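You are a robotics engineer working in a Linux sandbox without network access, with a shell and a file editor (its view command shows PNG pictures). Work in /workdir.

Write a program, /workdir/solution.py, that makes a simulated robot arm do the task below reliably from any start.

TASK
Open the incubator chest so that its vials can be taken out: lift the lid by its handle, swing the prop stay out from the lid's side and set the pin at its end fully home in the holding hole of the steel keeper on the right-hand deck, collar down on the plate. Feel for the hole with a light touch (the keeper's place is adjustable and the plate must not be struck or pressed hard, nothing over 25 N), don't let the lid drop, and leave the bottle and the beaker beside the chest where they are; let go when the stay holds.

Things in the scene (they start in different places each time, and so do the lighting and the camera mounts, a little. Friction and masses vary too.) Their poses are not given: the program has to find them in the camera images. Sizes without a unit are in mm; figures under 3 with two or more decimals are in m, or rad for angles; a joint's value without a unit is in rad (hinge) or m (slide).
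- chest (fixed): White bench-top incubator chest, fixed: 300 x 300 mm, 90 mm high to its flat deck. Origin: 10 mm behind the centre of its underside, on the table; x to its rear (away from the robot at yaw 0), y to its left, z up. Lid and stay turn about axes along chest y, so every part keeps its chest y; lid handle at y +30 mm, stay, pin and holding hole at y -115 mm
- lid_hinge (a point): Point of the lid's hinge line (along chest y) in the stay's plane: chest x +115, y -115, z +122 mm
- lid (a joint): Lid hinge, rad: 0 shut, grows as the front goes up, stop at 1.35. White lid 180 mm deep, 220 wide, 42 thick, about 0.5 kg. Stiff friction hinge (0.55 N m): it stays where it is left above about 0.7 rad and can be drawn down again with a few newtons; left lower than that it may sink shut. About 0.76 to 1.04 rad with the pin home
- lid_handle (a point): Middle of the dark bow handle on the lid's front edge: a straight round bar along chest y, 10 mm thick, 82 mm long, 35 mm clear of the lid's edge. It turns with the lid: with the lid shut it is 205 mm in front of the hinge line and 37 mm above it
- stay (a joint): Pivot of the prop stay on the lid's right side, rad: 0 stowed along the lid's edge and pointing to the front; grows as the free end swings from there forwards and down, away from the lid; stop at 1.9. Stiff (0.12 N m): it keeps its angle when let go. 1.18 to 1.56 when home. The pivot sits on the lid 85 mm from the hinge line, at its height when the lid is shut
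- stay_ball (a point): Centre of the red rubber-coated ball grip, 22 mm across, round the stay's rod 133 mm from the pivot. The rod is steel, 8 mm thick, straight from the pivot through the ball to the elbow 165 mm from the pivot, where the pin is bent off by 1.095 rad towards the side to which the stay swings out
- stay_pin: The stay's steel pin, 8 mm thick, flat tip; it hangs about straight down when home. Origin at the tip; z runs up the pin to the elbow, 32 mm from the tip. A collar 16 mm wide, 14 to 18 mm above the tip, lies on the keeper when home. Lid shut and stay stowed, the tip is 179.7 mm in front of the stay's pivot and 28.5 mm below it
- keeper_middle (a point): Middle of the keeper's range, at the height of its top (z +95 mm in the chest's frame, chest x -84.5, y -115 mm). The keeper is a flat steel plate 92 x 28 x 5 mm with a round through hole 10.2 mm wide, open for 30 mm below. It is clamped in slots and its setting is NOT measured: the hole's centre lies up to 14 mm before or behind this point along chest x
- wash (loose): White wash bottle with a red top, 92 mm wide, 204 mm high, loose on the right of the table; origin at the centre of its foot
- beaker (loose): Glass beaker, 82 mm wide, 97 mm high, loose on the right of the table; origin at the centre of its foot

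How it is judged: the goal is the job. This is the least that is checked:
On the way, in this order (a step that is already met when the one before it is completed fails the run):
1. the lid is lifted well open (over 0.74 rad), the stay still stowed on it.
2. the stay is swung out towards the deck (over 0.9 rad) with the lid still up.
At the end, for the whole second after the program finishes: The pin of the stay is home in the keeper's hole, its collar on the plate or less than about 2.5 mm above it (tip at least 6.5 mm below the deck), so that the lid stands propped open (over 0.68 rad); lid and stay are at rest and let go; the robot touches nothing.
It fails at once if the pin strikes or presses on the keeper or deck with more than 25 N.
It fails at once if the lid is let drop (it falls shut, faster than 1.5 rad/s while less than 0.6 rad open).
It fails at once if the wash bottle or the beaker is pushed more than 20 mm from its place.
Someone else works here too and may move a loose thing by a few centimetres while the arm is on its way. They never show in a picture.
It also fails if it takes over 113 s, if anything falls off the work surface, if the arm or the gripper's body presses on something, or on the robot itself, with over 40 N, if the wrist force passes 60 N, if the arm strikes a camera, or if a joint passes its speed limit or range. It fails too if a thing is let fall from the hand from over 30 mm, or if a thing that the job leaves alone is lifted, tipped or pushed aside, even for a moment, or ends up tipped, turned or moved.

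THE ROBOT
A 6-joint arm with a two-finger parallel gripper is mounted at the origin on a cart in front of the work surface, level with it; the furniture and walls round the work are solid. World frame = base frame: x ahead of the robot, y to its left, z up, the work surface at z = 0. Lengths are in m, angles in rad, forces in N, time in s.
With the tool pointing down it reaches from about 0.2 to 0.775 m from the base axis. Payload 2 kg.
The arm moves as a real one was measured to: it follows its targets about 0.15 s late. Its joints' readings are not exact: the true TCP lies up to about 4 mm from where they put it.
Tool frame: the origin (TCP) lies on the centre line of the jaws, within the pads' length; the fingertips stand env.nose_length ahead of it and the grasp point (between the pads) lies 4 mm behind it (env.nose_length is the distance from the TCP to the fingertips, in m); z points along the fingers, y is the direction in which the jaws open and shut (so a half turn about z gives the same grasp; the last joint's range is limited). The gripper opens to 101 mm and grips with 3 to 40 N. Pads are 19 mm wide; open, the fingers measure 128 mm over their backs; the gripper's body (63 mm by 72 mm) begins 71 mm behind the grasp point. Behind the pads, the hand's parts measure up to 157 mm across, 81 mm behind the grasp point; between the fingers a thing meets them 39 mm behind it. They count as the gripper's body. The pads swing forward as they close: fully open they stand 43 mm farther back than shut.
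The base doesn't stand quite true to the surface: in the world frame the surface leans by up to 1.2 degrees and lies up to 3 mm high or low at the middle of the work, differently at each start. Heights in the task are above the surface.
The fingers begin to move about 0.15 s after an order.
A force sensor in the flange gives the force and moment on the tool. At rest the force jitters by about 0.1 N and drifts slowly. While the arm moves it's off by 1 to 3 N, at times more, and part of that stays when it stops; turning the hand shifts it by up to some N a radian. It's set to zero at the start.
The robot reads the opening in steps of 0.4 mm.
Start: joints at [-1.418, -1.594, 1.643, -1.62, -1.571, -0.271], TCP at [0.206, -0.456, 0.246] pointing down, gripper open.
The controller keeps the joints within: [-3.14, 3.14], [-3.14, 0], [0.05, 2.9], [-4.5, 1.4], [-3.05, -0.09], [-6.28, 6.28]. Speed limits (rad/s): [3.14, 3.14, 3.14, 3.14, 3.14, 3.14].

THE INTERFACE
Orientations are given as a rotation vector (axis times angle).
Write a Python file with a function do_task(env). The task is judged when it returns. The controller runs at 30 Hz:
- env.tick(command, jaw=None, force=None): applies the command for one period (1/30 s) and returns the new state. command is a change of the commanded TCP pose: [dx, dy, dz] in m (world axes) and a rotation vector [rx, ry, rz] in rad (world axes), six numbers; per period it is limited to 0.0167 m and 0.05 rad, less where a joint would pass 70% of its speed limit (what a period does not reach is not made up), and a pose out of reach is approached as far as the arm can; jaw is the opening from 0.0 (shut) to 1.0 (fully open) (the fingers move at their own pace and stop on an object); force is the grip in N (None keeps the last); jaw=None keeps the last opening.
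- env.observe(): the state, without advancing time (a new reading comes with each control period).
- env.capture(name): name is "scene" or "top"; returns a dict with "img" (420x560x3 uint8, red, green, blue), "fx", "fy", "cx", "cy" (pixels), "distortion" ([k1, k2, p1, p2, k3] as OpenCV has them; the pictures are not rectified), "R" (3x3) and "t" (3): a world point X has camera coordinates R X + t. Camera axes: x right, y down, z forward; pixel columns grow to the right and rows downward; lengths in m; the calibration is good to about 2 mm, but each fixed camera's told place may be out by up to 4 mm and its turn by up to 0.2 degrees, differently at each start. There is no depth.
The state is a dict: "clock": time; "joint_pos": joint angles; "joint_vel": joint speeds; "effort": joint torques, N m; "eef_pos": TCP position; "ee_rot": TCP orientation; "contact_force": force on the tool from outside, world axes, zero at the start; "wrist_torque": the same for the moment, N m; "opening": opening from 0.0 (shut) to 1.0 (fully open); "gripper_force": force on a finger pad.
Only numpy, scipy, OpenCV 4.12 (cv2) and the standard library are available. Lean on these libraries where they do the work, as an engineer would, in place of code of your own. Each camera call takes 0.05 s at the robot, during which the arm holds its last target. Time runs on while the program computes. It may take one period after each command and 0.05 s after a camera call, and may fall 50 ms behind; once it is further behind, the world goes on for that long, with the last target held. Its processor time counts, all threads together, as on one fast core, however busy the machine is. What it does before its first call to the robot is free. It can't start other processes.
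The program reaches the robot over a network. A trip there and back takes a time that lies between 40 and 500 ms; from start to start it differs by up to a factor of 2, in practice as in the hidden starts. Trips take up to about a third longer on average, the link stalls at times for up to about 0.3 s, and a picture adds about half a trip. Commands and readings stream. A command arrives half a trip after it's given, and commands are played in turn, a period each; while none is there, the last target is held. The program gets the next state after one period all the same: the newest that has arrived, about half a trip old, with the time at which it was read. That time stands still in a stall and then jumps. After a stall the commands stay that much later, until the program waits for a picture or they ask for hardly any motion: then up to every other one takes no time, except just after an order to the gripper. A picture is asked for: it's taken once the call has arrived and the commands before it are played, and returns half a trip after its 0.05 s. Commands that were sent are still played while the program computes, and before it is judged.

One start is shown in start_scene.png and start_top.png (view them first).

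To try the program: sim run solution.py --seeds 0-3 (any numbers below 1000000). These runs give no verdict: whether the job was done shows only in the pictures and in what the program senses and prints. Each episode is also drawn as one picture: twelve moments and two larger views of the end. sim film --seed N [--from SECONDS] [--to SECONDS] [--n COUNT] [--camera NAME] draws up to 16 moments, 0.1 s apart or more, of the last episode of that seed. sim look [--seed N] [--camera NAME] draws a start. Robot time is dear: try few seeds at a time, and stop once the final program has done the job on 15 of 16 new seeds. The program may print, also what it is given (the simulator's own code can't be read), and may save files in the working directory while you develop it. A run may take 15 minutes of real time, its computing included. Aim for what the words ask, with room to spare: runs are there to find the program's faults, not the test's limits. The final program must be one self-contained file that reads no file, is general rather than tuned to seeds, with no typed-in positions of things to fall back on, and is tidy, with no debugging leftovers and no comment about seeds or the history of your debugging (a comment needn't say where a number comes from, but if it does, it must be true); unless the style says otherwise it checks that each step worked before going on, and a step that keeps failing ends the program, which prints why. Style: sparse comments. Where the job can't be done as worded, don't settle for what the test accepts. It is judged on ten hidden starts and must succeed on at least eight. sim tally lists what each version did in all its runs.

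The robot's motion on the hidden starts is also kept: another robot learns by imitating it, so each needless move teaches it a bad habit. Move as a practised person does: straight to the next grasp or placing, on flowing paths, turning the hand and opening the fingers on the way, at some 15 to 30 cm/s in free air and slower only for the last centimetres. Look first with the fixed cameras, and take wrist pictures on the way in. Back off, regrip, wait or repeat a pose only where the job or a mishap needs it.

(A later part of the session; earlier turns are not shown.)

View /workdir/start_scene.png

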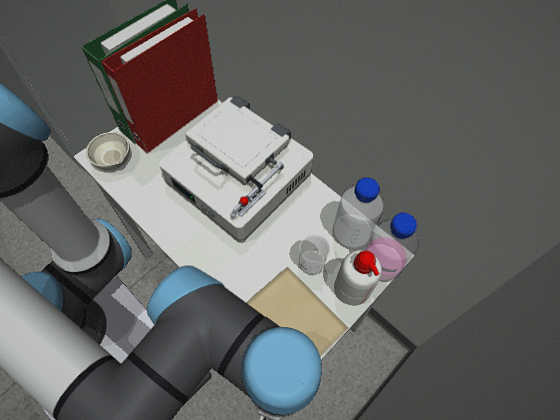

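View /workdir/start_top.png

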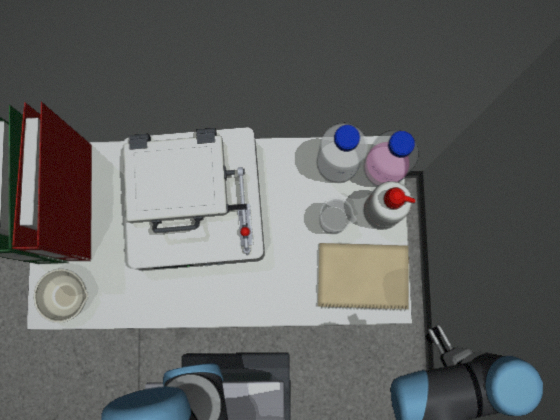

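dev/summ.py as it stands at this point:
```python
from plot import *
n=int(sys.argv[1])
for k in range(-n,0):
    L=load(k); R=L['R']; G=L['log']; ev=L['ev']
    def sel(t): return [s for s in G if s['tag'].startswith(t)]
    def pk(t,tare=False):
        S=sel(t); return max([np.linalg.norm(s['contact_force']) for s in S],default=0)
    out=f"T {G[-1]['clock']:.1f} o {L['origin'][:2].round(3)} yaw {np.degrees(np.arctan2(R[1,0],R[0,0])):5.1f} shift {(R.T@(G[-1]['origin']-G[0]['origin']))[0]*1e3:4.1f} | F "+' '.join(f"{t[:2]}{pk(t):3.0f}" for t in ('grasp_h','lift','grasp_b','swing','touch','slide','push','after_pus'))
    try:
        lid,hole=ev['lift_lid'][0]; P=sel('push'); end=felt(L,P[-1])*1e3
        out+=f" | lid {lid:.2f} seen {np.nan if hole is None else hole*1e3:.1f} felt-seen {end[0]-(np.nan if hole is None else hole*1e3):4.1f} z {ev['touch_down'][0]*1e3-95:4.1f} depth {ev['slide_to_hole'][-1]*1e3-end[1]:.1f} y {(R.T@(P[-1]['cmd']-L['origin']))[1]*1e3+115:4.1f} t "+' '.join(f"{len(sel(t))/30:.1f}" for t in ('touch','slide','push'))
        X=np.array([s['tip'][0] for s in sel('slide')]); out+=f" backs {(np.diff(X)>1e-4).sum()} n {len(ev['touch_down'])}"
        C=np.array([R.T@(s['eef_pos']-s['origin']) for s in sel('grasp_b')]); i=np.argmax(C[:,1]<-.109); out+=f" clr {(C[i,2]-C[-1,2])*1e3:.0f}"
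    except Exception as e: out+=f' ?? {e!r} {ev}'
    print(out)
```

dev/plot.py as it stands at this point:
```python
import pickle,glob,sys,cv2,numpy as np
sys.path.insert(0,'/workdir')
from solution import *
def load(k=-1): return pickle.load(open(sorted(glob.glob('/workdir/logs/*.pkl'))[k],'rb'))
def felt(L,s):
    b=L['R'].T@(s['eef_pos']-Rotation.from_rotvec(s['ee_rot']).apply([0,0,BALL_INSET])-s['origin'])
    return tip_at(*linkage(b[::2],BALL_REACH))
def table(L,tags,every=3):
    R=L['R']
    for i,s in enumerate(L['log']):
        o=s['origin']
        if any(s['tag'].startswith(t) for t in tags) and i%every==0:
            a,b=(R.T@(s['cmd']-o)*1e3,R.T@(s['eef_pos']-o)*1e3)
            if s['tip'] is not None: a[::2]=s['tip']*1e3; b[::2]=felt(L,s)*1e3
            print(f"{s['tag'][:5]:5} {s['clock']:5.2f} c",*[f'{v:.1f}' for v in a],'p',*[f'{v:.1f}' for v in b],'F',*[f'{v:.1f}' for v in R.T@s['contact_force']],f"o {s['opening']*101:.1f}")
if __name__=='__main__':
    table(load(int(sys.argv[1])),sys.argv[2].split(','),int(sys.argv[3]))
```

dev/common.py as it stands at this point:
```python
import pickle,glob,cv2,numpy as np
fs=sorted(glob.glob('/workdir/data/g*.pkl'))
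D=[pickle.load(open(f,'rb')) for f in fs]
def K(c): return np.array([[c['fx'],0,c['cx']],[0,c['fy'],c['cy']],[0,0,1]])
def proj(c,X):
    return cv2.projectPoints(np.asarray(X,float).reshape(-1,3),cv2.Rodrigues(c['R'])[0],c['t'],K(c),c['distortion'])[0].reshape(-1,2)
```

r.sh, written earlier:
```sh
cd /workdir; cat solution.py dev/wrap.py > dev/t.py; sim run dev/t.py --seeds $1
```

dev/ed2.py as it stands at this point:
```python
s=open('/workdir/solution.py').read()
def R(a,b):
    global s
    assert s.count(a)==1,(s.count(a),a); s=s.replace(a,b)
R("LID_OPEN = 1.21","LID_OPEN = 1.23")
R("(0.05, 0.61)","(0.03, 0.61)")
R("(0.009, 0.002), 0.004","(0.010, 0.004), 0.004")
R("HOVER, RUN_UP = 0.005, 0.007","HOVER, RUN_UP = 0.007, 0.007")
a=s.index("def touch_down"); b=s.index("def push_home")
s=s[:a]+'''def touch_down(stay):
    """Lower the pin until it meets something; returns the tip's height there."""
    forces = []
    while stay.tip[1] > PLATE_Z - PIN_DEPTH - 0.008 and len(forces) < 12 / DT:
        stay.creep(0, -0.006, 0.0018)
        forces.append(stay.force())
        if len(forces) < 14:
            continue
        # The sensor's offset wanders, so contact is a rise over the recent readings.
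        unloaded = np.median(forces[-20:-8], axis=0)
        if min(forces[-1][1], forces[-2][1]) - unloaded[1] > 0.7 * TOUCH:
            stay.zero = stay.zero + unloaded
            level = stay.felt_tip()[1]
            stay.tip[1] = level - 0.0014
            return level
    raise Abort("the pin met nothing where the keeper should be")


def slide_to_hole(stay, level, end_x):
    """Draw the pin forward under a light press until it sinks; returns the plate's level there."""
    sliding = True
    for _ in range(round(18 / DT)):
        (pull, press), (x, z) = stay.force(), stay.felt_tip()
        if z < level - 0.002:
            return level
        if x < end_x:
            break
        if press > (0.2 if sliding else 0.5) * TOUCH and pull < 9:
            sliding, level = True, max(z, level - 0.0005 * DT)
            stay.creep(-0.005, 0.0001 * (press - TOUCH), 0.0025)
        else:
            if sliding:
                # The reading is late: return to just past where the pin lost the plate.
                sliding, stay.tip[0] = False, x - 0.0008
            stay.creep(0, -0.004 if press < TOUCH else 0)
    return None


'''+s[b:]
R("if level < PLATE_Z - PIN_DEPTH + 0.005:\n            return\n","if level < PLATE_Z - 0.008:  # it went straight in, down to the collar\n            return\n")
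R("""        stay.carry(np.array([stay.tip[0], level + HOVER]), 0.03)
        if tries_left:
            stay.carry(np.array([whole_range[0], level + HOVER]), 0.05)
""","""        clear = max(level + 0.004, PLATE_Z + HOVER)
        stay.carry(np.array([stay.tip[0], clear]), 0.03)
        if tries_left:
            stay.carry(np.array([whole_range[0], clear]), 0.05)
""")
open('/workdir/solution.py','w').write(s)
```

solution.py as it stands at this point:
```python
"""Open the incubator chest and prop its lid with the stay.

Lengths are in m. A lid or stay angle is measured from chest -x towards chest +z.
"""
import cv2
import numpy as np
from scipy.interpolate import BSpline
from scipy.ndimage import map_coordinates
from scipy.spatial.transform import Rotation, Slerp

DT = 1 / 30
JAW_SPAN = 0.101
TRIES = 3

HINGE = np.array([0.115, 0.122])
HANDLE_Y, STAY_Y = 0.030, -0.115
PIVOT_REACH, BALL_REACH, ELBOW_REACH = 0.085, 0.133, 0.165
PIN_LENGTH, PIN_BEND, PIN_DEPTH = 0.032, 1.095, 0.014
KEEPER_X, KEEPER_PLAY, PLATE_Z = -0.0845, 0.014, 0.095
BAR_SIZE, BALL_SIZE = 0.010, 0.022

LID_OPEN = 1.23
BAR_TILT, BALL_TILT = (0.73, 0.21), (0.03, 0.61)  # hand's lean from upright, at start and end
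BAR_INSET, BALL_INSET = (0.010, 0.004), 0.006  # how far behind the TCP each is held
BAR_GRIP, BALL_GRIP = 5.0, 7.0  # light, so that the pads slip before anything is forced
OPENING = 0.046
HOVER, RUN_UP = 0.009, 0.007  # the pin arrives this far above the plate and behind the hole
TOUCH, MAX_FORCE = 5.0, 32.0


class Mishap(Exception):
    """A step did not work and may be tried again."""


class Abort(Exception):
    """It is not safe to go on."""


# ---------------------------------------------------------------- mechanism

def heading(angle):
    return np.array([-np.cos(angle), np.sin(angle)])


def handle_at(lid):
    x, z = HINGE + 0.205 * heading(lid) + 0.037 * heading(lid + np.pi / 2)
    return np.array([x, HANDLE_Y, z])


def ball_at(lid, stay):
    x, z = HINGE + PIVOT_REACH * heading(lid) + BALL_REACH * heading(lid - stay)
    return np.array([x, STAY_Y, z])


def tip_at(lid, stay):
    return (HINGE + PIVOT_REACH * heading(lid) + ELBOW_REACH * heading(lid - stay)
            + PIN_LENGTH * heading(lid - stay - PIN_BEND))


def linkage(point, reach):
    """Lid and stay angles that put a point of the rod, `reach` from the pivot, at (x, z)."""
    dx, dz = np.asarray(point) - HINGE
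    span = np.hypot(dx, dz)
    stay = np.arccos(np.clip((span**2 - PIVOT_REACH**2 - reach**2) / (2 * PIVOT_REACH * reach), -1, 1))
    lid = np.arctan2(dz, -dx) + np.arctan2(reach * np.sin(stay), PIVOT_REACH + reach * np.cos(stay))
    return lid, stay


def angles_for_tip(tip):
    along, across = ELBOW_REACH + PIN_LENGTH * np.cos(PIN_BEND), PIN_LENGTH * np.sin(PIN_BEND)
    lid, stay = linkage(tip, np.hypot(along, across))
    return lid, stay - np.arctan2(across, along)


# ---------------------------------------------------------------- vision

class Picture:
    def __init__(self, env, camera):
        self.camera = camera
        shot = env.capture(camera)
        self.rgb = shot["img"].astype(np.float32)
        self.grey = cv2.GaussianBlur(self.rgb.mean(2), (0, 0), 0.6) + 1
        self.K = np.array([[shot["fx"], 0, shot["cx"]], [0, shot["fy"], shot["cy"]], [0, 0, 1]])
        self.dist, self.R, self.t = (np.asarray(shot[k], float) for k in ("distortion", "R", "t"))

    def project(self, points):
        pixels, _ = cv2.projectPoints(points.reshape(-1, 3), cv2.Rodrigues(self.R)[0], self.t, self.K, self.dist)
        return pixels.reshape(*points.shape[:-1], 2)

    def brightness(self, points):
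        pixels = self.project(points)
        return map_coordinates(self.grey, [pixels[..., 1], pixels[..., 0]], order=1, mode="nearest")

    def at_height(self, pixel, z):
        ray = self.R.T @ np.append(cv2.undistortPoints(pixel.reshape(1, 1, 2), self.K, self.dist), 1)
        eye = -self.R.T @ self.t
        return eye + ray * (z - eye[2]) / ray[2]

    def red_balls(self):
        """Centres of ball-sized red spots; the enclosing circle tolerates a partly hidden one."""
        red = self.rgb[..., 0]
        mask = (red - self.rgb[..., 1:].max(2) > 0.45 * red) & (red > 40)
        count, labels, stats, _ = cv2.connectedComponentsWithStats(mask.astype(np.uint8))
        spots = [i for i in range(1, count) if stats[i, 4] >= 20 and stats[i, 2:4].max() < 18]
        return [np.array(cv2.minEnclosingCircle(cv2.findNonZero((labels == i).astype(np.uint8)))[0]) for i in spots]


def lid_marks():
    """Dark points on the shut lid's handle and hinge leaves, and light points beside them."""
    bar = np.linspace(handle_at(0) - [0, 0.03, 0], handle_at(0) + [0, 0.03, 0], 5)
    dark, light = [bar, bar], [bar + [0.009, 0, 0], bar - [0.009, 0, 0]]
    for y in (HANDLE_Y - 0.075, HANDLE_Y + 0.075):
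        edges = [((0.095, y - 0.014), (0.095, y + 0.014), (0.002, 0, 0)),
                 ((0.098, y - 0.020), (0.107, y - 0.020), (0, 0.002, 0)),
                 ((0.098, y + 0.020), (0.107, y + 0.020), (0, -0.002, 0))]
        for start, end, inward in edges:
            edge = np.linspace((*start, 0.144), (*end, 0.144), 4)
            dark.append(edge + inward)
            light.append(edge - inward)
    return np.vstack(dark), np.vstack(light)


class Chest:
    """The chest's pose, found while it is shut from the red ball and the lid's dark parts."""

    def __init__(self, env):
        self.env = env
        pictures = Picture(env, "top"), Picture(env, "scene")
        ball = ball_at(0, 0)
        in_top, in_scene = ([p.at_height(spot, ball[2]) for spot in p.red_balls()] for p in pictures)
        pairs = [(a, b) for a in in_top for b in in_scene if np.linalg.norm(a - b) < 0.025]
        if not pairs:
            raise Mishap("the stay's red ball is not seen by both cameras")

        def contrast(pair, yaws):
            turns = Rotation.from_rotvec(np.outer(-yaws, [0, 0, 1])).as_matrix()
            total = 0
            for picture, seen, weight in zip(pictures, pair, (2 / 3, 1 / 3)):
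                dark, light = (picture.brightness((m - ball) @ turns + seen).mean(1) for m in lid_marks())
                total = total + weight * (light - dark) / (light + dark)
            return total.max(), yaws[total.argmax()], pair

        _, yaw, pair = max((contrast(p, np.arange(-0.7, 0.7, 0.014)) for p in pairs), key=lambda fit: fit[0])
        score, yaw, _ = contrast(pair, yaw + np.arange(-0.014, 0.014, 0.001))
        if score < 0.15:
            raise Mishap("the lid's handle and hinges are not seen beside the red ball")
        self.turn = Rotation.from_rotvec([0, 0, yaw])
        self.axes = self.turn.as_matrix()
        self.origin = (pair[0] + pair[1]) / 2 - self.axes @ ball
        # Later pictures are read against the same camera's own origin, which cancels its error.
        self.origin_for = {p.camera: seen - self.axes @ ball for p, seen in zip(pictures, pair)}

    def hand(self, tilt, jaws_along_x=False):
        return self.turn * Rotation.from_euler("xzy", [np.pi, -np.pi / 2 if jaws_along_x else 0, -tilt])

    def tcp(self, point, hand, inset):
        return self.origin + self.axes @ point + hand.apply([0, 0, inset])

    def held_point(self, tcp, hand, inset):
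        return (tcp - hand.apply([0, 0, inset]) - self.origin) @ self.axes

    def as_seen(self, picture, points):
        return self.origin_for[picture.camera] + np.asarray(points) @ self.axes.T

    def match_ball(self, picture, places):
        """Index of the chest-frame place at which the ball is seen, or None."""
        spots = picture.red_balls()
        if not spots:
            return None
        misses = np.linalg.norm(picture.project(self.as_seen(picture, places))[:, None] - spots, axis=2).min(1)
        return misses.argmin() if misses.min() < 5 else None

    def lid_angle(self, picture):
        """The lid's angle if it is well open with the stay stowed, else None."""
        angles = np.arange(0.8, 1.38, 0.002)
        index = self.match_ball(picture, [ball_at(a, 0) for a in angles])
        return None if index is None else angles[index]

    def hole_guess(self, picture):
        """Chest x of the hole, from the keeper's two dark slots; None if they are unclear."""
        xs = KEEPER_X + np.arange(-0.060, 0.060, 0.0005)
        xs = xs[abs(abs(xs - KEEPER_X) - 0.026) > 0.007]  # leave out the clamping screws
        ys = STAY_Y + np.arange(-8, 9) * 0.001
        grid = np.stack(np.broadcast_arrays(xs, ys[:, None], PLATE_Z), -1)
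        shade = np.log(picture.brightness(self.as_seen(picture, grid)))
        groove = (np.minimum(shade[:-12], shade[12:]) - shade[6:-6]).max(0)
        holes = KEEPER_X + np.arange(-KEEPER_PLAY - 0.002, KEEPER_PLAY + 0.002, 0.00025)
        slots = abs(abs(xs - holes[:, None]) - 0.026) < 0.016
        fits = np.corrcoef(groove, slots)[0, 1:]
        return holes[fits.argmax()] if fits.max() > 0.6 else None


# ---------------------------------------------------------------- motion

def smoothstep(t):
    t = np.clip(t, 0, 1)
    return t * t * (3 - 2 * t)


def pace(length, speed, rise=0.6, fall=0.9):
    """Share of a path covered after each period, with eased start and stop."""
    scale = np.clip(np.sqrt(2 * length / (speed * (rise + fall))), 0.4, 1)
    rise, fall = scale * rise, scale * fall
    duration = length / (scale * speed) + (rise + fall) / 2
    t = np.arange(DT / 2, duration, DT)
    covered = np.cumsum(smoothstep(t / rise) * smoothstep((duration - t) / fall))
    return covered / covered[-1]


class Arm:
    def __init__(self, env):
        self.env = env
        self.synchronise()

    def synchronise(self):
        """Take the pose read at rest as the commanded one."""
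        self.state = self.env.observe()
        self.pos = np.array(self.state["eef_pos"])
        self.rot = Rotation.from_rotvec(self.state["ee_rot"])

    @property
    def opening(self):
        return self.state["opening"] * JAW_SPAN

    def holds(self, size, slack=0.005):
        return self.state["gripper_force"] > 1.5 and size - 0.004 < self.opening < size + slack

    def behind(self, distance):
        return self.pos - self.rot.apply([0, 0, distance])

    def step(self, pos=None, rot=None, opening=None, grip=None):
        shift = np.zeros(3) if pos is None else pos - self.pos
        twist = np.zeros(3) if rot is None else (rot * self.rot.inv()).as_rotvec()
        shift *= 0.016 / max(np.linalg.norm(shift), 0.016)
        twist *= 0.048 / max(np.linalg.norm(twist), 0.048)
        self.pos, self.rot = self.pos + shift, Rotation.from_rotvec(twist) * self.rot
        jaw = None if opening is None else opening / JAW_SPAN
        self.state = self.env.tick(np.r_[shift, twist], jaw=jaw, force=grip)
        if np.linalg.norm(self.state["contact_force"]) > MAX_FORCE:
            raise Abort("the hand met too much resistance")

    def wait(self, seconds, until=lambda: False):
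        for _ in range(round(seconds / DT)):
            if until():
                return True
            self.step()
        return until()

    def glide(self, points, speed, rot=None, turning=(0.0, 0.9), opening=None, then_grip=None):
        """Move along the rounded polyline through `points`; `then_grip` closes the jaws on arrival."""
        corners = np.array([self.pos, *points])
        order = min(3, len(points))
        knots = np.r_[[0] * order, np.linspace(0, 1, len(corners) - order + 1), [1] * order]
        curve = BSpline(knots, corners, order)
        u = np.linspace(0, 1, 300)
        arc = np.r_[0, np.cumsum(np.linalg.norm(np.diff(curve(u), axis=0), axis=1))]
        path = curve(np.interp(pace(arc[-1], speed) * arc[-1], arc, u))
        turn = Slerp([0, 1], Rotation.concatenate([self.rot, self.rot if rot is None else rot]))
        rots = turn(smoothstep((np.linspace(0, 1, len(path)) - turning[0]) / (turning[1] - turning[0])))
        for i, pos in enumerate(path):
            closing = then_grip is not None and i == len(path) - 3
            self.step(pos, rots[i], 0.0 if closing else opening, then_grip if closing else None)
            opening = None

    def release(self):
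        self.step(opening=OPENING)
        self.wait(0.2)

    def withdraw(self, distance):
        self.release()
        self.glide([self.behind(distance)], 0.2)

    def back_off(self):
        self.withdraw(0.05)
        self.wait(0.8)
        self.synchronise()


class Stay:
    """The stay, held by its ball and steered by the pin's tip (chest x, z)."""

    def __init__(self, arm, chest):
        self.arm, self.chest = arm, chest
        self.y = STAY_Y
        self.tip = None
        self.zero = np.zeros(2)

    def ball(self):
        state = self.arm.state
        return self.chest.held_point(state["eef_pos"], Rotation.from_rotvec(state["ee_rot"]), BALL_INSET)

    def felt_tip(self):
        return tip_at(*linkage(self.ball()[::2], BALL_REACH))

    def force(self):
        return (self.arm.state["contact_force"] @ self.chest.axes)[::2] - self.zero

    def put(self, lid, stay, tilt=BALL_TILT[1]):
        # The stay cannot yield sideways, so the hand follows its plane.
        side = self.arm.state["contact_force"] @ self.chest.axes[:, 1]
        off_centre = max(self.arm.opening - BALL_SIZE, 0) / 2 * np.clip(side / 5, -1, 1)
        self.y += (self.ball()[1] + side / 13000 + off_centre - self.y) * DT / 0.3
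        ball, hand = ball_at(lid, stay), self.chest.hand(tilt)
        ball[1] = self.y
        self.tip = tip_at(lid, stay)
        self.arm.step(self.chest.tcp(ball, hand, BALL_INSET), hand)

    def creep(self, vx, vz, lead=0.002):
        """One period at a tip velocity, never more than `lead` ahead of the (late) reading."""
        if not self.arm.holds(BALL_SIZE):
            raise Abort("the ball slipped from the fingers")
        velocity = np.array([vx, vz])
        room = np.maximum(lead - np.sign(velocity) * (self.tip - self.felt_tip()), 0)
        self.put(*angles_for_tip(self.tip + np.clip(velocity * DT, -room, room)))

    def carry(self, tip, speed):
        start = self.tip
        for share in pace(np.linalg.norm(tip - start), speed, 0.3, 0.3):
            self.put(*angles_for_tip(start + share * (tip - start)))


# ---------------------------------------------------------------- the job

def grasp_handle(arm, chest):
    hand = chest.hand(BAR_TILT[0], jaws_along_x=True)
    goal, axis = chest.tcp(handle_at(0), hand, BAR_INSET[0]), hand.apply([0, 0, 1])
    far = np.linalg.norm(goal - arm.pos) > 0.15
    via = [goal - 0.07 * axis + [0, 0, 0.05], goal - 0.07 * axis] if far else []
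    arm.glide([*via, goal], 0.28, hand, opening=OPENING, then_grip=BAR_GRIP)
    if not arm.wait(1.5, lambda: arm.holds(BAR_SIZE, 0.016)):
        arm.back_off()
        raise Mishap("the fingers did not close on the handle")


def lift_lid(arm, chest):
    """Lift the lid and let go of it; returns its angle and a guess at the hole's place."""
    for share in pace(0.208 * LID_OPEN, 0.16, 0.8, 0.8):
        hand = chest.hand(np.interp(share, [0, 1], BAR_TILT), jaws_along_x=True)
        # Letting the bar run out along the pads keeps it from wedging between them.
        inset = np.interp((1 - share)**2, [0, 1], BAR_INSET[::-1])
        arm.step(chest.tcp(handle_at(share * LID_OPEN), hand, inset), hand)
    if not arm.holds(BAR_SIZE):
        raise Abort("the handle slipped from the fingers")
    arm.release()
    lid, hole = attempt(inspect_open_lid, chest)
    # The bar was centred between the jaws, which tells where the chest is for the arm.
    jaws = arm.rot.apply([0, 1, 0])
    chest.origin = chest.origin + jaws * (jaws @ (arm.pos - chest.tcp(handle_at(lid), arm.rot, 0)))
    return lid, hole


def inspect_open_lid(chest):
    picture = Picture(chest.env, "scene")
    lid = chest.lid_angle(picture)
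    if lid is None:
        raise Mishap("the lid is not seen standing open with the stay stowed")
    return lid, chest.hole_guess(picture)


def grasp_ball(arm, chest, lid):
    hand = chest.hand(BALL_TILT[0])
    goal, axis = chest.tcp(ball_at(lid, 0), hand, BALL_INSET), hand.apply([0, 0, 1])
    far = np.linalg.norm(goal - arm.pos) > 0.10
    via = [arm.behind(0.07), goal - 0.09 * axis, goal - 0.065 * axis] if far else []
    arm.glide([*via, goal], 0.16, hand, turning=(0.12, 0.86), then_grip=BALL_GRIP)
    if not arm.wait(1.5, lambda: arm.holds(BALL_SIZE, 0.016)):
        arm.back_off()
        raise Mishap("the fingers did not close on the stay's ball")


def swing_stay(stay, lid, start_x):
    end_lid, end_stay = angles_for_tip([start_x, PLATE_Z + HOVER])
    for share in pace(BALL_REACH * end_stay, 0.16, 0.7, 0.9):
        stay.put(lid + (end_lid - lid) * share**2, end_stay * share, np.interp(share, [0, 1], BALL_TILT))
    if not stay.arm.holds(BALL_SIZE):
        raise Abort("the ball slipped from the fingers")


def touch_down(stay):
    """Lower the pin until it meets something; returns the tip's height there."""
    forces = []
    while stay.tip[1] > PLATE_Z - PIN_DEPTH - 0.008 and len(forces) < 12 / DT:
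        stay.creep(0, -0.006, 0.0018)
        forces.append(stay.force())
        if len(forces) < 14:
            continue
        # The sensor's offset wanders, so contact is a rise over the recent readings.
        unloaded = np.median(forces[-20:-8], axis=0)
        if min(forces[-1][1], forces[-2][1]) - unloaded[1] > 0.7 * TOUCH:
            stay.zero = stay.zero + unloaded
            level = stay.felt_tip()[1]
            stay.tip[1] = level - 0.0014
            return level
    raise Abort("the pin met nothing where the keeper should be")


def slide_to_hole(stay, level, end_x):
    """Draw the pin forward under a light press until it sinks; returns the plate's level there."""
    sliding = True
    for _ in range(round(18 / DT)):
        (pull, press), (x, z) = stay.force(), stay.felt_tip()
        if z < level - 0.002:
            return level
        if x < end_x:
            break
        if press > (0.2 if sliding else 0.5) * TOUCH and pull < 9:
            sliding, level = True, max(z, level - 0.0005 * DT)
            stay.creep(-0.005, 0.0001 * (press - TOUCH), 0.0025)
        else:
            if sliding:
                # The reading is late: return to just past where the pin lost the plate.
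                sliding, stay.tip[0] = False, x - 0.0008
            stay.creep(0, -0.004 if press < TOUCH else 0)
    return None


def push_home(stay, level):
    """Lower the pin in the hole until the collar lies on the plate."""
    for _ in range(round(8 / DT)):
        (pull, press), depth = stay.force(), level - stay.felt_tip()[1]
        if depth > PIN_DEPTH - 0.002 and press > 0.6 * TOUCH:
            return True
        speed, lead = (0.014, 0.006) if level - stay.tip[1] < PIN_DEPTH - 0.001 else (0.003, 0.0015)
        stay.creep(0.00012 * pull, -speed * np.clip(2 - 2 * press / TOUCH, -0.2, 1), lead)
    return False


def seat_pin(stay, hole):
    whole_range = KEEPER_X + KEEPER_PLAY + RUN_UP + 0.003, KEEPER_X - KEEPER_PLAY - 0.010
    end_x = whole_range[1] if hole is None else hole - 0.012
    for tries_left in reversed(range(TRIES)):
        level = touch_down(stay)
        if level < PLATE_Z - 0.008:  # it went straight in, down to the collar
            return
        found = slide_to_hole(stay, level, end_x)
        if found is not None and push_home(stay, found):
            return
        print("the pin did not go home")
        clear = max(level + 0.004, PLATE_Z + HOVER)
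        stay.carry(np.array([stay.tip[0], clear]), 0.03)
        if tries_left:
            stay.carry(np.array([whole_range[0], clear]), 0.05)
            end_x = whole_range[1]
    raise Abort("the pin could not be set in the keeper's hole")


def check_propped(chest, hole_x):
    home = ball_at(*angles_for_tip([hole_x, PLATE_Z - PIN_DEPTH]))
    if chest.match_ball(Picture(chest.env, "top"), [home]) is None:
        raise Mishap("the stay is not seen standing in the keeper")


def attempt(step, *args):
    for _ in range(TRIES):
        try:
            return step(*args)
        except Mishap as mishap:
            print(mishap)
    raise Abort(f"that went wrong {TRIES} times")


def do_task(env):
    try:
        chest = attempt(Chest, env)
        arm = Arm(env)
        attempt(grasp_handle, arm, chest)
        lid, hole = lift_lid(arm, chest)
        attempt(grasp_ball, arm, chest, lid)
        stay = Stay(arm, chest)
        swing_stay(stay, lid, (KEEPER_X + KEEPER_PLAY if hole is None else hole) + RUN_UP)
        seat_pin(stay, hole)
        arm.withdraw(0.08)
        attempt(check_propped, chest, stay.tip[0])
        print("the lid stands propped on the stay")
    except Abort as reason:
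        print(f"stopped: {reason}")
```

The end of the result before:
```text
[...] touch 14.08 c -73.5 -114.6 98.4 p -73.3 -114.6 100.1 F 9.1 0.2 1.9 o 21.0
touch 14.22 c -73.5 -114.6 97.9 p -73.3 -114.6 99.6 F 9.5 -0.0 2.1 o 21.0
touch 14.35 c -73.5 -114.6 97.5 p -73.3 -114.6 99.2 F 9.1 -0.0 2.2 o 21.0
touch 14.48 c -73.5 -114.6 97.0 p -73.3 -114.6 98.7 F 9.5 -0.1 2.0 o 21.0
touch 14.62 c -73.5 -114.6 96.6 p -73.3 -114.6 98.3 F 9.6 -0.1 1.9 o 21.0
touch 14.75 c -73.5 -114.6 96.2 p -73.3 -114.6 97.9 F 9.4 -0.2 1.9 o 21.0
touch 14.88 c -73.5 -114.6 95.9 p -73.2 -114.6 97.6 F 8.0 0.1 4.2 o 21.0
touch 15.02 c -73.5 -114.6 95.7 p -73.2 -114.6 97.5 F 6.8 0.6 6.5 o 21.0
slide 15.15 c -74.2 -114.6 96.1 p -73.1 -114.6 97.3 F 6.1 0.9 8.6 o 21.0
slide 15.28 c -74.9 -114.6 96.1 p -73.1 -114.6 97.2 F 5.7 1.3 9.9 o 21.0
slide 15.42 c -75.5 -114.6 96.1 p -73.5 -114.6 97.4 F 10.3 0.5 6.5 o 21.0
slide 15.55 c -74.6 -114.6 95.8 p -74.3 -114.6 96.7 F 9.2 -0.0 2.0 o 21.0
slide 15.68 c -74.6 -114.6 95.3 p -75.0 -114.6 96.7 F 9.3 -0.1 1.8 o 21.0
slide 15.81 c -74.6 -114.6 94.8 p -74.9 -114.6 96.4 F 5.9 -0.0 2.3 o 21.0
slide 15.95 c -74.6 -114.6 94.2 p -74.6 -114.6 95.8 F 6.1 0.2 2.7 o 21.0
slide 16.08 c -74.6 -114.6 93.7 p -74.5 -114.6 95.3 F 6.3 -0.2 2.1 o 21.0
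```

```bash
cd /workdir; cat > dev/ed3.py <<'E'
s=open('/workdir/solution.py').read()
def R(a,b):
    global s
    assert s.count(a)==1,(s.count(a),a); s=s.replace(a,b)
R("HOVER, RUN_UP = 0.009, 0.007","HOVER, RUN_UP = 0.007, 0.007")
R("TOUCH, MAX_FORCE = 5.0, 32.0","TOUCH, MAX_FORCE = 4.0, 35.0")
R("""    def felt_tip(self):
        return tip_at(*linkage(self.ball()[::2], BALL_REACH))

    def force(self):
        return (self.arm.state["contact_force"] @ self.chest.axes)[::2] - self.zero
""","""    def felt_angles(self):
        return linkage(self.ball()[::2], BALL_REACH)

    def felt_tip(self):
        return tip_at(*self.felt_angles())

    def force(self):
        \"\"\"Force along chest x, and upwards across the rod, where the lid's friction does not show.\"\"\"
        lid, stay = self.felt_angles()
        force = (self.arm.state["contact_force"] @ self.chest.axes)[::2]
        return np.array([force[0], force @ heading(lid - stay + np.pi / 2)]) - self.zero
""")
a=s.index("def touch_down"); b=s.index("def check_propped")
s=s[:a]+'''def touch_down(stay):
    """Lower the pin until it meets something; returns the tip's height there."""
    forces = []
    while stay.tip[1] > PLATE_Z - PIN_DEPTH - 0.008 and len(forces) < 12 / DT:
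        stay.creep(0, -0.006, 0.0022)
        forces.append(stay.force())
        if len(forces) < 14:
            continue
        # The sensor's offset wanders, so contact is a rise over the recent readings.
        unloaded = np.median(forces[-20:-7], axis=0)
        if min(forces[-1][1], forces[-2][1]) - unloaded[1] > TOUCH:
            stay.zero = stay.zero + unloaded
            level = stay.felt_tip()[1]
            stay.tip[1] = level - 0.0015
            return level
    raise Abort("the pin met nothing where the keeper should be")


def slide_to_hole(stay, level, end_x):
    """Draw the pin forward under a light press until it sinks; returns the plate's level there."""
    sliding = True
    for _ in range(round(18 / DT)):
        (_, press), (x, z) = stay.force(), stay.felt_tip()
        if z < level - 0.002:
            return level
        if x < end_x:
            break
        if press > (0.25 if sliding else 0.6) * TOUCH and z > level - 0.0005:
            sliding, level = True, max(z, level - 0.0005 * DT)
            stay.creep(-0.005, 0.0001 * (press - TOUCH), 0.0025)
        else:
            if sliding:
                # The reading is late: return to just past where the pin lost the plate.
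                sliding, stay.tip[0] = False, x - 0.0008
            if press > TOUCH:
                level -= 0.0005 * DT
            stay.creep(0, -0.005 if press < TOUCH else 0, 0.0022)
    return None


def push_home(stay, level):
    """Lower the pin in the hole until the collar lies on the plate; False if it is blocked sooner."""
    entry_x, blocked = stay.tip[0], 0.0
    while blocked < 1.5 and stay.tip[1] > level - PIN_DEPTH - 0.006:
        (pull, press), z = stay.force(), stay.felt_tip()[1]
        vx = 0.0001 * pull - 0.4 * (stay.tip[0] - entry_x)
        if press > TOUCH:
            stay.tip[1] = max(stay.tip[1], z - 0.001)
            stay.creep(vx, 0)
            if level - z > PIN_DEPTH - 0.0015:
                return True
            blocked += DT
        elif level - stay.tip[1] < PIN_DEPTH - 0.001:
            stay.creep(vx, -0.014, np.clip(level - z, 0.002, 0.006))
        else:
            stay.creep(vx, -0.004, 0.002)
        blocked += DT / 8
    return False


def seat_pin(stay, hole):
    rear_x, front_x = KEEPER_X + KEEPER_PLAY + RUN_UP, KEEPER_X - KEEPER_PLAY - RUN_UP
    end_x = front_x if hole is None else hole - RUN_UP - 0.003
    for tries_left in reversed(range(TRIES)):
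        level = touch_down(stay)
        if level < PLATE_Z - 0.008:  # it went straight in, down to the collar
            return
        found = slide_to_hole(stay, level, end_x)
        if found is not None and push_home(stay, found):
            return
        print("the pin did not go home")
        clear = max(level, PLATE_Z) + HOVER
        stay.carry(np.array([stay.tip[0], clear]), 0.03)
        if tries_left:
            stay.carry(np.array([rear_x, clear]), 0.05)
            rear_x, end_x = rear_x + 0.003, front_x
    raise Abort("the pin could not be set in the keeper's hole")


'''+s[b:]
R("""    entry_x, blocked = stay.tip[0], 0.0
    while blocked < 1.5 and stay.tip[1] > level - PIN_DEPTH - 0.006:
""","""    entry_x, blocked = stay.tip[0], 0.0
    for _ in range(round(8 / DT)):
        if blocked > 1.5 or stay.tip[1] < level - PIN_DEPTH - 0.006:
            break
""")
R("        blocked += DT / 8\n","")
open('/workdir/solution.py','w').write(s)
E
python3 dev/ed3.py
for c in "_h(s,p)-0.012:9" "_h(s,p)-0.0075:10"; do cat solution.py dev/wrap.py > dev/f.py; printf "_h=Chest.hole_guess\nChest.hole_guess=lambda s,p: ${c%:*}\n" >> dev/f.py; sim run dev/f.py --seeds ${c#*:} | grep -vE "drawn|printed|^1 run"; done; sh dev/r.sh 1,2,4 | grep -vE "drawn|printed|lift_lid"; python3 dev/summ.py 5
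```

```text
seed 9: ran (29.29 s)
  peaks (forces smoothed over 0.04 s; joint_speed as a share of its limit): {'wrist_N': 13.8, 'joint_speed': 0.5}
    the pin did not go home
    the lid stands propped on the stay
    [0.579 0.001 0.   ] 5.4 {'lift_lid': [(np.float64(1.2240000000000004), np.float64(-0.08924999999999998))], 'touch_down': [np.float64(0.09886985086325967), np.float64(0.09883348063160569)], 'push_home': [True]}
seed 10: ran (19.72 s)
  peaks (forces smoothed over 0.04 s; joint_speed as a share of its limit): {'wrist_N': 14.35, 'joint_speed': 0.51}
    the lid stands propped on the stay
    [ 0.586 -0.009  0.001] -7.8 {'lift_lid': [(np.float64(1.2100000000000004), np.float64(-0.09175))], 'touch_down': [np.float64(0.08670861874942745)]}
seed 1: ran (20.94 s)
  peaks (forces smoothed over 0.04 s; joint_speed as a share of its limit): {'wrist_N': 13.29, 'joint_speed': 0.52}
    the lid stands propped on the stay
seed 2: ran (22.37 s)
  peaks (forces smoothed over 0.04 s; joint_speed as a share of its limit): {'wrist_N': 19.34, 'joint_speed': 0.53}
    the lid stands propped on the stay
seed 4: ran (19.42 s)
  peaks (forces smoothed over 0.04 s; joint_speed as a share of its limit): {'wrist_N': 19.17, 'joint_speed': 0.51}
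    the lid stands propped on the stay
3 run
T 27.3 o [0.579 0.001] yaw   5.4 shift  1.2 | F gr  8 li 11 gr  4 sw  4 to 13 sl 13 pu  7 af 12 | lid 1.22 seen -89.2 felt-seen 10.7 z  3.9 depth 13.8 y -2.4 t 3.1 7.7 1.7 backs 2 n 2 clr 60
T 17.5 o [ 0.586 -0.009] yaw  -7.8 shift  4.1 | F gr  7 li 16 gr 13 sw 14 to  6 sl  0 pu  0 af  0 ?? IndexError('list index out of range') {'grasp_handle': [None], 'lift_lid': [(np.float64(1.2100000000000004), np.float64(-0.09175))], 'grasp_ball': [None], 'swing_stay': [None], 'touch_down': [np.float64(0.08670861874942745)]}
T 17.5 o [0.581 0.02 ] yaw  -9.4 shift  4.5 | F gr  4 li 20 gr  4 sw 13 to  8 sl 12 pu  7 af 10 | lid 1.21 seen -81.2 felt-seen  2.7 z  4.5 depth 14.1 y -0.3 t 1.1 1.6 1.7 backs 1 n 1 clr 58
T 19.0 o [0.563 0.067] yaw   8.8 shift  3.7 | F gr  7 li 12 gr  6 sw  8 to  9 sl 15 pu 10 af 15 | lid 1.21 seen -90.5 felt-seen -1.7 z  2.1 depth 13.9 y -2.0 t 1.6 2.5 1.7 backs 1 n 1 clr 60
T 20.0 o [ 0.546 -0.001] yaw  -8.9 shift  2.0 | F gr  9 li 21 gr 12 sw 12 to  7 sl 13 pu  6 af 13 | lid 1.22 seen -81.2 felt-seen  0.7 z  0.9 depth 14.0 y -2.2 t 2.3 2.3 1.9 backs 1 n 1 clr 57
```

```bash
cd /workdir/dev; cat > l.py <<'E'
from plot import *
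for k in range(-int(sys.argv[1]),0):
    L=load(k);R=L['R'];S=[s for s in L['log'] if s['tag'].startswith('lift')]
    P=np.array([R.T@(s['eef_pos']-s['origin']) for s in S])[:,::2]-HINGE; F=np.array([R.T@s['contact_force'] for s in S])[:,::2]
    ang=np.arctan2(P[:,1],-P[:,0]); ang-=ang[0]; u=P/np.linalg.norm(P,axis=1)[:,None]
    fr=(F*u).sum(1); o=[s['opening']*101 for s in S]
    A=[0,.01,.05,.1,.2,.3,.4,.5,.6,.8,1,1.1]; I=[np.argmax(ang>=a) for a in A]
    print(L['origin'][0].round(3),'Fr',*[f'{fr[i]:4.0f}' for i in I],' o',*[f'{o[i]:3.0f}' for i in I])
E
python3 l.py 14
```

```text
0.566 Fr  -10  -17  -15   -6   11   15   14   13   11    6    5    5  o  16  12  10  10  10  10  10  10  10  10  10  10
0.538 Fr   -6   -4   -2    3   11   12    9    7    8    7    7    7  o  11  10  10  10  10  10  10  10  10  10  10  10
0.552 Fr   -2   -8   -8   -7   -8   -8   -8   -8   -9   -8   -8   -7  o  10  10  10  10  10  10  10  10  10  10  10  10
0.566 Fr  -11  -17  -14   -3   14   15   15   12   10    7    6    5  o  16  12  10  10  10  11  11  11  11  10  10  10
0.586 Fr  -10  -15  -11   -4    3    2   -2   -6   -8   -7   -8   -5  o  15  10  10  10  10  10  10  10  10  10  10  10
0.579 Fr    2   -7   -7   -7   -6   -6   -6   -7   -7   -7   -6   -6  o  10  10  10  10  10  10  10  10  10  10  10  10
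0.535 Fr    9   -1    1    6   13   16   15   13   12    9    5    4  o  10  10  10  10  10  10  10  10  10  10  10  10
0.579 Fr    2   -7   -7   -7   -6   -6   -6   -7   -7   -7   -6   -6  o  10  10  10  10  10  10  10  10  10  10  10  10
0.552 Fr   -2   -8   -8   -7   -8   -8   -8   -8   -9   -8   -8   -6  o  10  10  10  10  10  10  10  10  10  10  10  10
0.579 Fr    2   -7   -7   -7   -6   -6   -6   -7   -7   -7   -6   -6  o  10  10  10  10  10  10  10  10  10  10  10  10
0.586 Fr  -10  -15  -11   -4    3    2   -2   -6   -8   -7   -8   -5  o  15  10  10  10  10  10  10  10  10  10  10  10
0.581 Fr   -4  -14  -13   -6   10   17   14   13    9    7    4    5  o  20  15  10  10  10  10  10  10  10  10  10  10
0.563 Fr   -7   -5   -5   -6   -5   -5   -6   -6   -6   -7   -6   -5  o  11  10  10  10  10  10  10  10  10  10  10  10
0.546 Fr   -7  -11   -5    4   17   19   17   14   10    7    5    4  o  13  10  10  10  10  10  10  10  10  10  10  10
```

```bash
cd /workdir; cat > dev/ed4.py <<'E'
s=open('/workdir/solution.py').read()
def R(a,b):
    global s
    assert s.count(a)==1,(s.count(a),a); s=s.replace(a,b)
R("""    def holds(self, size, slack=0.005):
        return self.state["gripper_force"] > 1.5 and size - 0.004 < self.opening < size + slack
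""","""    def touches(self, size):
        return self.state["gripper_force"] > 1.5 and self.opening > size - 0.004

    def holds(self, size):
        return self.touches(size) and self.opening < size + 0.005
""")
R("arm.holds(BAR_SIZE, 0.016)","arm.touches(BAR_SIZE)")
R("arm.holds(BALL_SIZE, 0.016)","arm.touches(BALL_SIZE)")
R("""def swing_stay(stay, lid, start_x):
""","""def swing_stay(stay, lid, start_x):
    for _ in range(round(2 / DT)):
        if stay.arm.holds(BALL_SIZE):
            break
        stay.put(lid, 0, BALL_TILT[0])  # only one finger is on the ball yet
""")
R("""        (_, press), (x, z) = stay.force(), stay.felt_tip()
        if z < level - 0.002:
            return level
""","""        (pull, press), (x, z) = stay.force(), stay.felt_tip()
        if z < level - 0.002:
            return level
        if pull > 6 and level < PLATE_Z - 0.004:  # caught this low, it is in up to the collar already
            stay.tip[0] = x
            return level + PIN_DEPTH
""")
open('/workdir/solution.py','w').write(s)
E
python3 dev/ed4.py
cat solution.py dev/wrap.py | sed 's/if level < PLATE_Z - 0.008:/if False:/' > dev/f.py; printf "_h=Chest.hole_guess\nChest.hole_guess=lambda s,p: _h(s,p)-0.0075\n" >> dev/f.py; sim run dev/f.py --seeds 10 | grep -vE "drawn|printed|^1 run"; python3 dev/plot.py -1 slide,push,after 3
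cat > dev/marg.py <<'E'
import re,sys
from common import D
from plot import *
src=open('/workdir/solution.py').read().replace("        if score < 0.15:","        self.score=score; self.gap=np.linalg.norm(pair[0]-pair[1]); self.np=len(pairs)\n        if score < 0.15:").replace("        return holes[fits","        self.fit=fits.max()\n        return holes[fits").replace("        return misses.argmin()","        self.miss=misses.min()\n        return misses.argmin()")
N={}; exec(src,N)
class E:
    def __init__(s,d): s.d=d
    def capture(s,n): return s.d[n]
seen=set()
for k in range(-int(sys.argv[1]),0):
    L=load(k); S=L['shots']
    c=N['Chest'](E(dict(top=S['top0'],scene=S['scene1']))); key=tuple(c.origin.round(3))
    if key in seen: continue
    seen.add(key); p=N['Picture'](E(dict(scene=S['scene2'])),'scene'); a=c.lid_angle(p); m=c.miss; h=c.hole_guess(p)
    t=N['Picture'](E(dict(top=S['topend'])),'top')
    hs=np.arange(-.11,-.06,.0005); i=c.match_ball(t,[ball_at(*angles_for_tip([x,.081])) for x in hs])
    print(key[:2],f"score {c.score:.2f} gap {c.gap*1e3:.1f} pairs {c.np} miss {m:.1f} fit {c.fit:.2f} hole {h} end {None if i is None else hs[i].round(4)} {c.miss:.1f}")
E
python3 dev/marg.py 15
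```

```text
seed 10: ran (21.11 s)
  peaks (forces smoothed over 0.04 s; joint_speed as a share of its limit): {'wrist_N': 20.14, 'joint_speed': 0.51}
    the lid stands propped on the stay
    [ 0.586 -0.009  0.001] -7.8 {'lift_lid': [(np.float64(1.2100000000000004), np.float64(-0.09175))], 'touch_down': [np.float64(0.08670861874942745)], 'slide_to_hole': [np.float64(0.10066814858986281)], 'push_home': [True]}
slide 16.29 c -85.2 -118.1 85.2 p -84.3 -118.1 86.6 F -0.0 0.1 8.7 o 21.0
slide 16.39 c -85.7 -118.1 85.3 p -84.3 -118.1 86.4 F -1.4 0.6 11.1 o 21.0
slide 16.48 c -86.2 -118.1 85.4 p -84.2 -118.1 86.3 F -2.7 1.0 13.1 o 21.0
slide 16.59 c -86.7 -118.1 85.5 p -84.5 -118.1 86.5 F 4.2 -0.1 7.5 o 21.0
slide 16.69 c -87.2 -118.1 85.5 p -84.8 -118.1 86.6 F 6.3 -0.4 6.0 o 21.0
slide 16.78 c -87.6 -118.1 85.5 p -85.3 -118.1 86.6 F 6.2 -0.3 5.3 o 21.0
slide 16.88 c -88.1 -118.1 85.5 p -85.8 -118.1 86.6 F 6.3 -0.8 5.1 o 21.0
slide 16.99 c -88.6 -118.1 85.5 p -86.3 -118.1 86.6 F 6.8 -1.2 4.7 o 21.0
slide 17.09 c -89.0 -118.1 85.5 p -86.8 -118.1 86.7 F 6.6 -0.8 4.7 o 21.0
slide 17.18 c -89.5 -118.1 85.5 p -87.2 -118.1 86.7 F 9.9 -1.2 2.9 o 21.0
push_ 17.29 c -87.2 -118.1 85.1 p -87.5 -118.1 86.8 F 16.7 -1.6 -0.5 o 21.0
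push_ 17.39 c -87.1 -118.1 84.8 p -87.9 -118.1 86.9 F 19.2 -1.8 -1.5 o 21.0
push_ 17.49 c -87.0 -118.2 84.8 p -88.2 -118.0 86.9 F 18.8 -1.9 -1.2 o 21.0
push_ 17.59 c -86.9 -118.1 85.7 p -87.5 -118.1 86.6 F -2.4 0.4 11.1 o 21.0
after 17.68 c -86.9 -118.1 85.7 p -87.1 -118.1 86.3 F -10.3 1.3 15.7 o 21.0
after 17.79 c -86.9 -118.1 85.7 p -86.9 -118.1 86.1 F -11.0 1.4 15.5 o 21.0
after 17.89 c -86.9 -118.1 85.7 p -86.8 -118.1 86.1 F -10.1 0.9 12.6 o 21.0
after 17.98 c -86.9 -118.1 85.7 p -86.9 -118.1 86.3 F -2.8 -0.5 5.2 o 21.8
after 18.09 c -86.9 -118.1 85.7 p -87.0 -118.1 85.7 F 1.4 -1.7 -0.2 o 34.7
after 18.18 c -86.9 -118.1 85.7 p -87.0 -118.2 85.7 F 1.5 -1.8 -0.3 o 45.4
after 18.29 c -86.9 -118.1 85.7 p -88.3 -118.1 87.0 F 1.7 -1.6 -0.7 o 46.1
after 18.39 c -86.9 -118.1 85.7 p -92.3 -118.1 91.6 F 2.0 -1.3 -1.1 o 46.1
after 18.49 c -86.9 -118.1 85.7 p -100.2 -118.2 101.0 F 1.8 -2.5 -1.3 o 46.1
after 18.59 c -86.9 -118.1 85.7 p -111.2 -118.2 114.8 F 1.7 -1.6 -1.7 o 46.1
after 18.69 c -86.9 -118.1 85.7 p -123.3 -118.3 131.2 F 1.9 -1.4 -1.1 o 46.1
after 18.79 c -86.9 -118.1 85.7 p -135.0 -118.3 148.3 F 1.1 -1.7 -1.3 o 46.1
after 18.89 c -86.9 -118.1 85.7 p -145.8 -118.3 167.9 F 1.1 -1.5 -0.5 o 46.1
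(np.float64(0.564), np.float64(-0.005)) score 0.29 gap 4.4 pairs 1 miss 0.0 fit 0.94 hole -0.07424999999999998 end -0.0735 0.1
(np.float64(0.53), np.float64(0.016)) score 0.26 gap 4.1 pairs 1 miss 2.0 fit 0.95 hole -0.09375 end -0.0945 0.1
(np.float64(0.55), np.float64(0.068)) score 0.24 gap 4.2 pairs 1 miss 1.2 fit 0.95 hole -0.07374999999999998 end -0.074 0.3
(np.float64(0.582), np.float64(-0.009)) score 0.24 gap 2.4 pairs 1 miss 0.1 fit 0.94 hole -0.08424999999999999 end -0.0825 0.1
(np.float64(0.577), np.float64(0.001)) score 0.25 gap 8.8 pairs 1 miss 0.5 fit 0.85 hole -0.07724999999999999 end -0.0785 0.1
(np.float64(0.532), np.float64(-0.011)) score 0.32 gap 0.9 pairs 1 miss 1.2 fit 0.96 hole -0.09475 end -0.097 0.1
(np.float64(0.577), np.float64(0.021)) score 0.24 gap 1.1 pairs 1 miss 1.2 fit 0.92 hole -0.08124999999999999 end -0.081 0.4
(np.float64(0.559), np.float64(0.066)) score 0.28 gap 7.4 pairs 1 miss 0.3 fit 0.93 hole -0.0905 end -0.0895 0.5
(np.float64(0.544), np.float64(-0.001)) score 0.30 gap 6.1 pairs 1 miss 0.8 fit 0.88 hole -0.08124999999999999 end -0.082 0.4
```

```bash
cd /workdir; cat > dev/ed5.py <<'E'
s=open('/workdir/solution.py').read()
def R(a,b):
    global s
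    assert s.count(a)==1,(s.count(a),a); s=s.replace(a,b)
R("""        if pull > 6 and level < PLATE_Z - 0.004:  # caught this low, it is in up to the collar already
""","""        if pull > 6 and z > level - 0.0001 and level < PLATE_Z - 0.004:
            # Caught this low without sinking: it is in up to the collar already.
""")
R("score < 0.15","score < 0.1")
R("misses.min() < 5","misses.min() < 7")
open('/workdir/solution.py','w').write(s)
E
python3 dev/ed5.py; sh dev/r.sh 100-105 | grep -vE "drawn|printed|lift_lid"; python3 dev/summ.py 6; python3 dev/marg.py 6
```

```text
seed 100: ran (21.24 s)
  peaks (forces smoothed over 0.04 s; joint_speed as a share of its limit): {'wrist_N': 14.55, 'joint_speed': 0.51}
    the lid stands propped on the stay
seed 101: ran (21.72 s)
  peaks (forces smoothed over 0.04 s; joint_speed as a share of its limit): {'wrist_N': 19.39, 'joint_speed': 0.51}
    the lid stands propped on the stay
seed 102: ran (20.59 s)
  peaks (forces smoothed over 0.04 s; joint_speed as a share of its limit): {'wrist_N': 14.5, 'joint_speed': 0.54}
    the lid stands propped on the stay
seed 103: ran (21.62 s)
  peaks (forces smoothed over 0.04 s; joint_speed as a share of its limit): {'wrist_N': 12.36, 'joint_speed': 0.5}
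    the lid stands propped on the stay
seed 104: ran (20.42 s)
  peaks (forces smoothed over 0.04 s; joint_speed as a share of its limit): {'wrist_N': 19.39, 'joint_speed': 0.51}
    the lid stands propped on the stay
seed 105: ran (19.88 s)
  peaks (forces smoothed over 0.04 s; joint_speed as a share of its limit): {'wrist_N': 12.9, 'joint_speed': 0.51}
    the lid stands propped on the stay
6 run
T 18.7 o [0.542 0.026] yaw  -4.5 shift  2.0 | F gr 11 li 16 gr  8 sw  9 to  7 sl 12 pu  7 af 11 | lid 1.22 seen -78.2 felt-seen -0.2 z  2.0 depth 14.0 y -0.4 t 1.6 2.2 1.7 backs 1 n 1 clr 58
T 19.6 o [0.578 0.007] yaw   1.5 shift  2.4 | F gr  9 li 18 gr 13 sw 10 to  7 sl 11 pu  5 af 11 | lid 1.22 seen -90.2 felt-seen  2.7 z -1.8 depth 14.1 y -1.7 t 2.6 1.8 1.9 backs 1 n 1 clr 57
T 19.4 o [ 0.549 -0.008] yaw   7.0 shift  5.3 | F gr  7 li 11 gr  9 sw  7 to  8 sl 14 pu  8 af 11 | lid 1.20 seen -74.2 felt-seen  0.6 z -0.2 depth 13.8 y -0.6 t 2.3 2.2 1.8 backs 1 n 1 clr 58
T 19.2 o [0.575 0.025] yaw  -9.9 shift  1.2 | F gr  9 li 10 gr  9 sw 16 to  9 sl 12 pu  9 af 12 | lid 1.22 seen -70.7 felt-seen  1.1 z  3.7 depth 13.8 y  3.8 t 1.5 2.2 1.8 backs 1 n 1 clr 57
T 18.5 o [0.578 0.034] yaw  -8.4 shift  7.7 | F gr  9 li 20 gr 12 sw 15 to  8 sl 12 pu  7 af 12 | lid 1.19 seen -87.5 felt-seen -1.0 z  4.1 depth 14.0 y  2.4 t 1.2 2.4 1.7 backs 1 n 1 clr 59
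T 17.8 o [0.566 0.073] yaw  -0.4 shift -0.4 | F gr  8 li 12 gr 12 sw 15 to  6 sl 12 pu  6 af 13 | lid 1.23 seen -87.2 felt-seen  3.7 z  4.9 depth 14.2 y -4.8 t 1.3 1.6 1.8 backs 1 n 1 clr 59
Traceback (most recent call last):
  File "/workdir/dev/marg.py", line 17, in <module>
    print(key[:2],f"score {c.score:.2f} gap {c.gap*1e3:.1f} pairs {c.np} miss {m:.1f} fit {c.fit:.2f} hole {h} end {None if i is None else hs[i].round(4)} {c.miss:.1f}")
                           ^^^^^^^
AttributeError: 'Chest' object has no attribute 'score'
```

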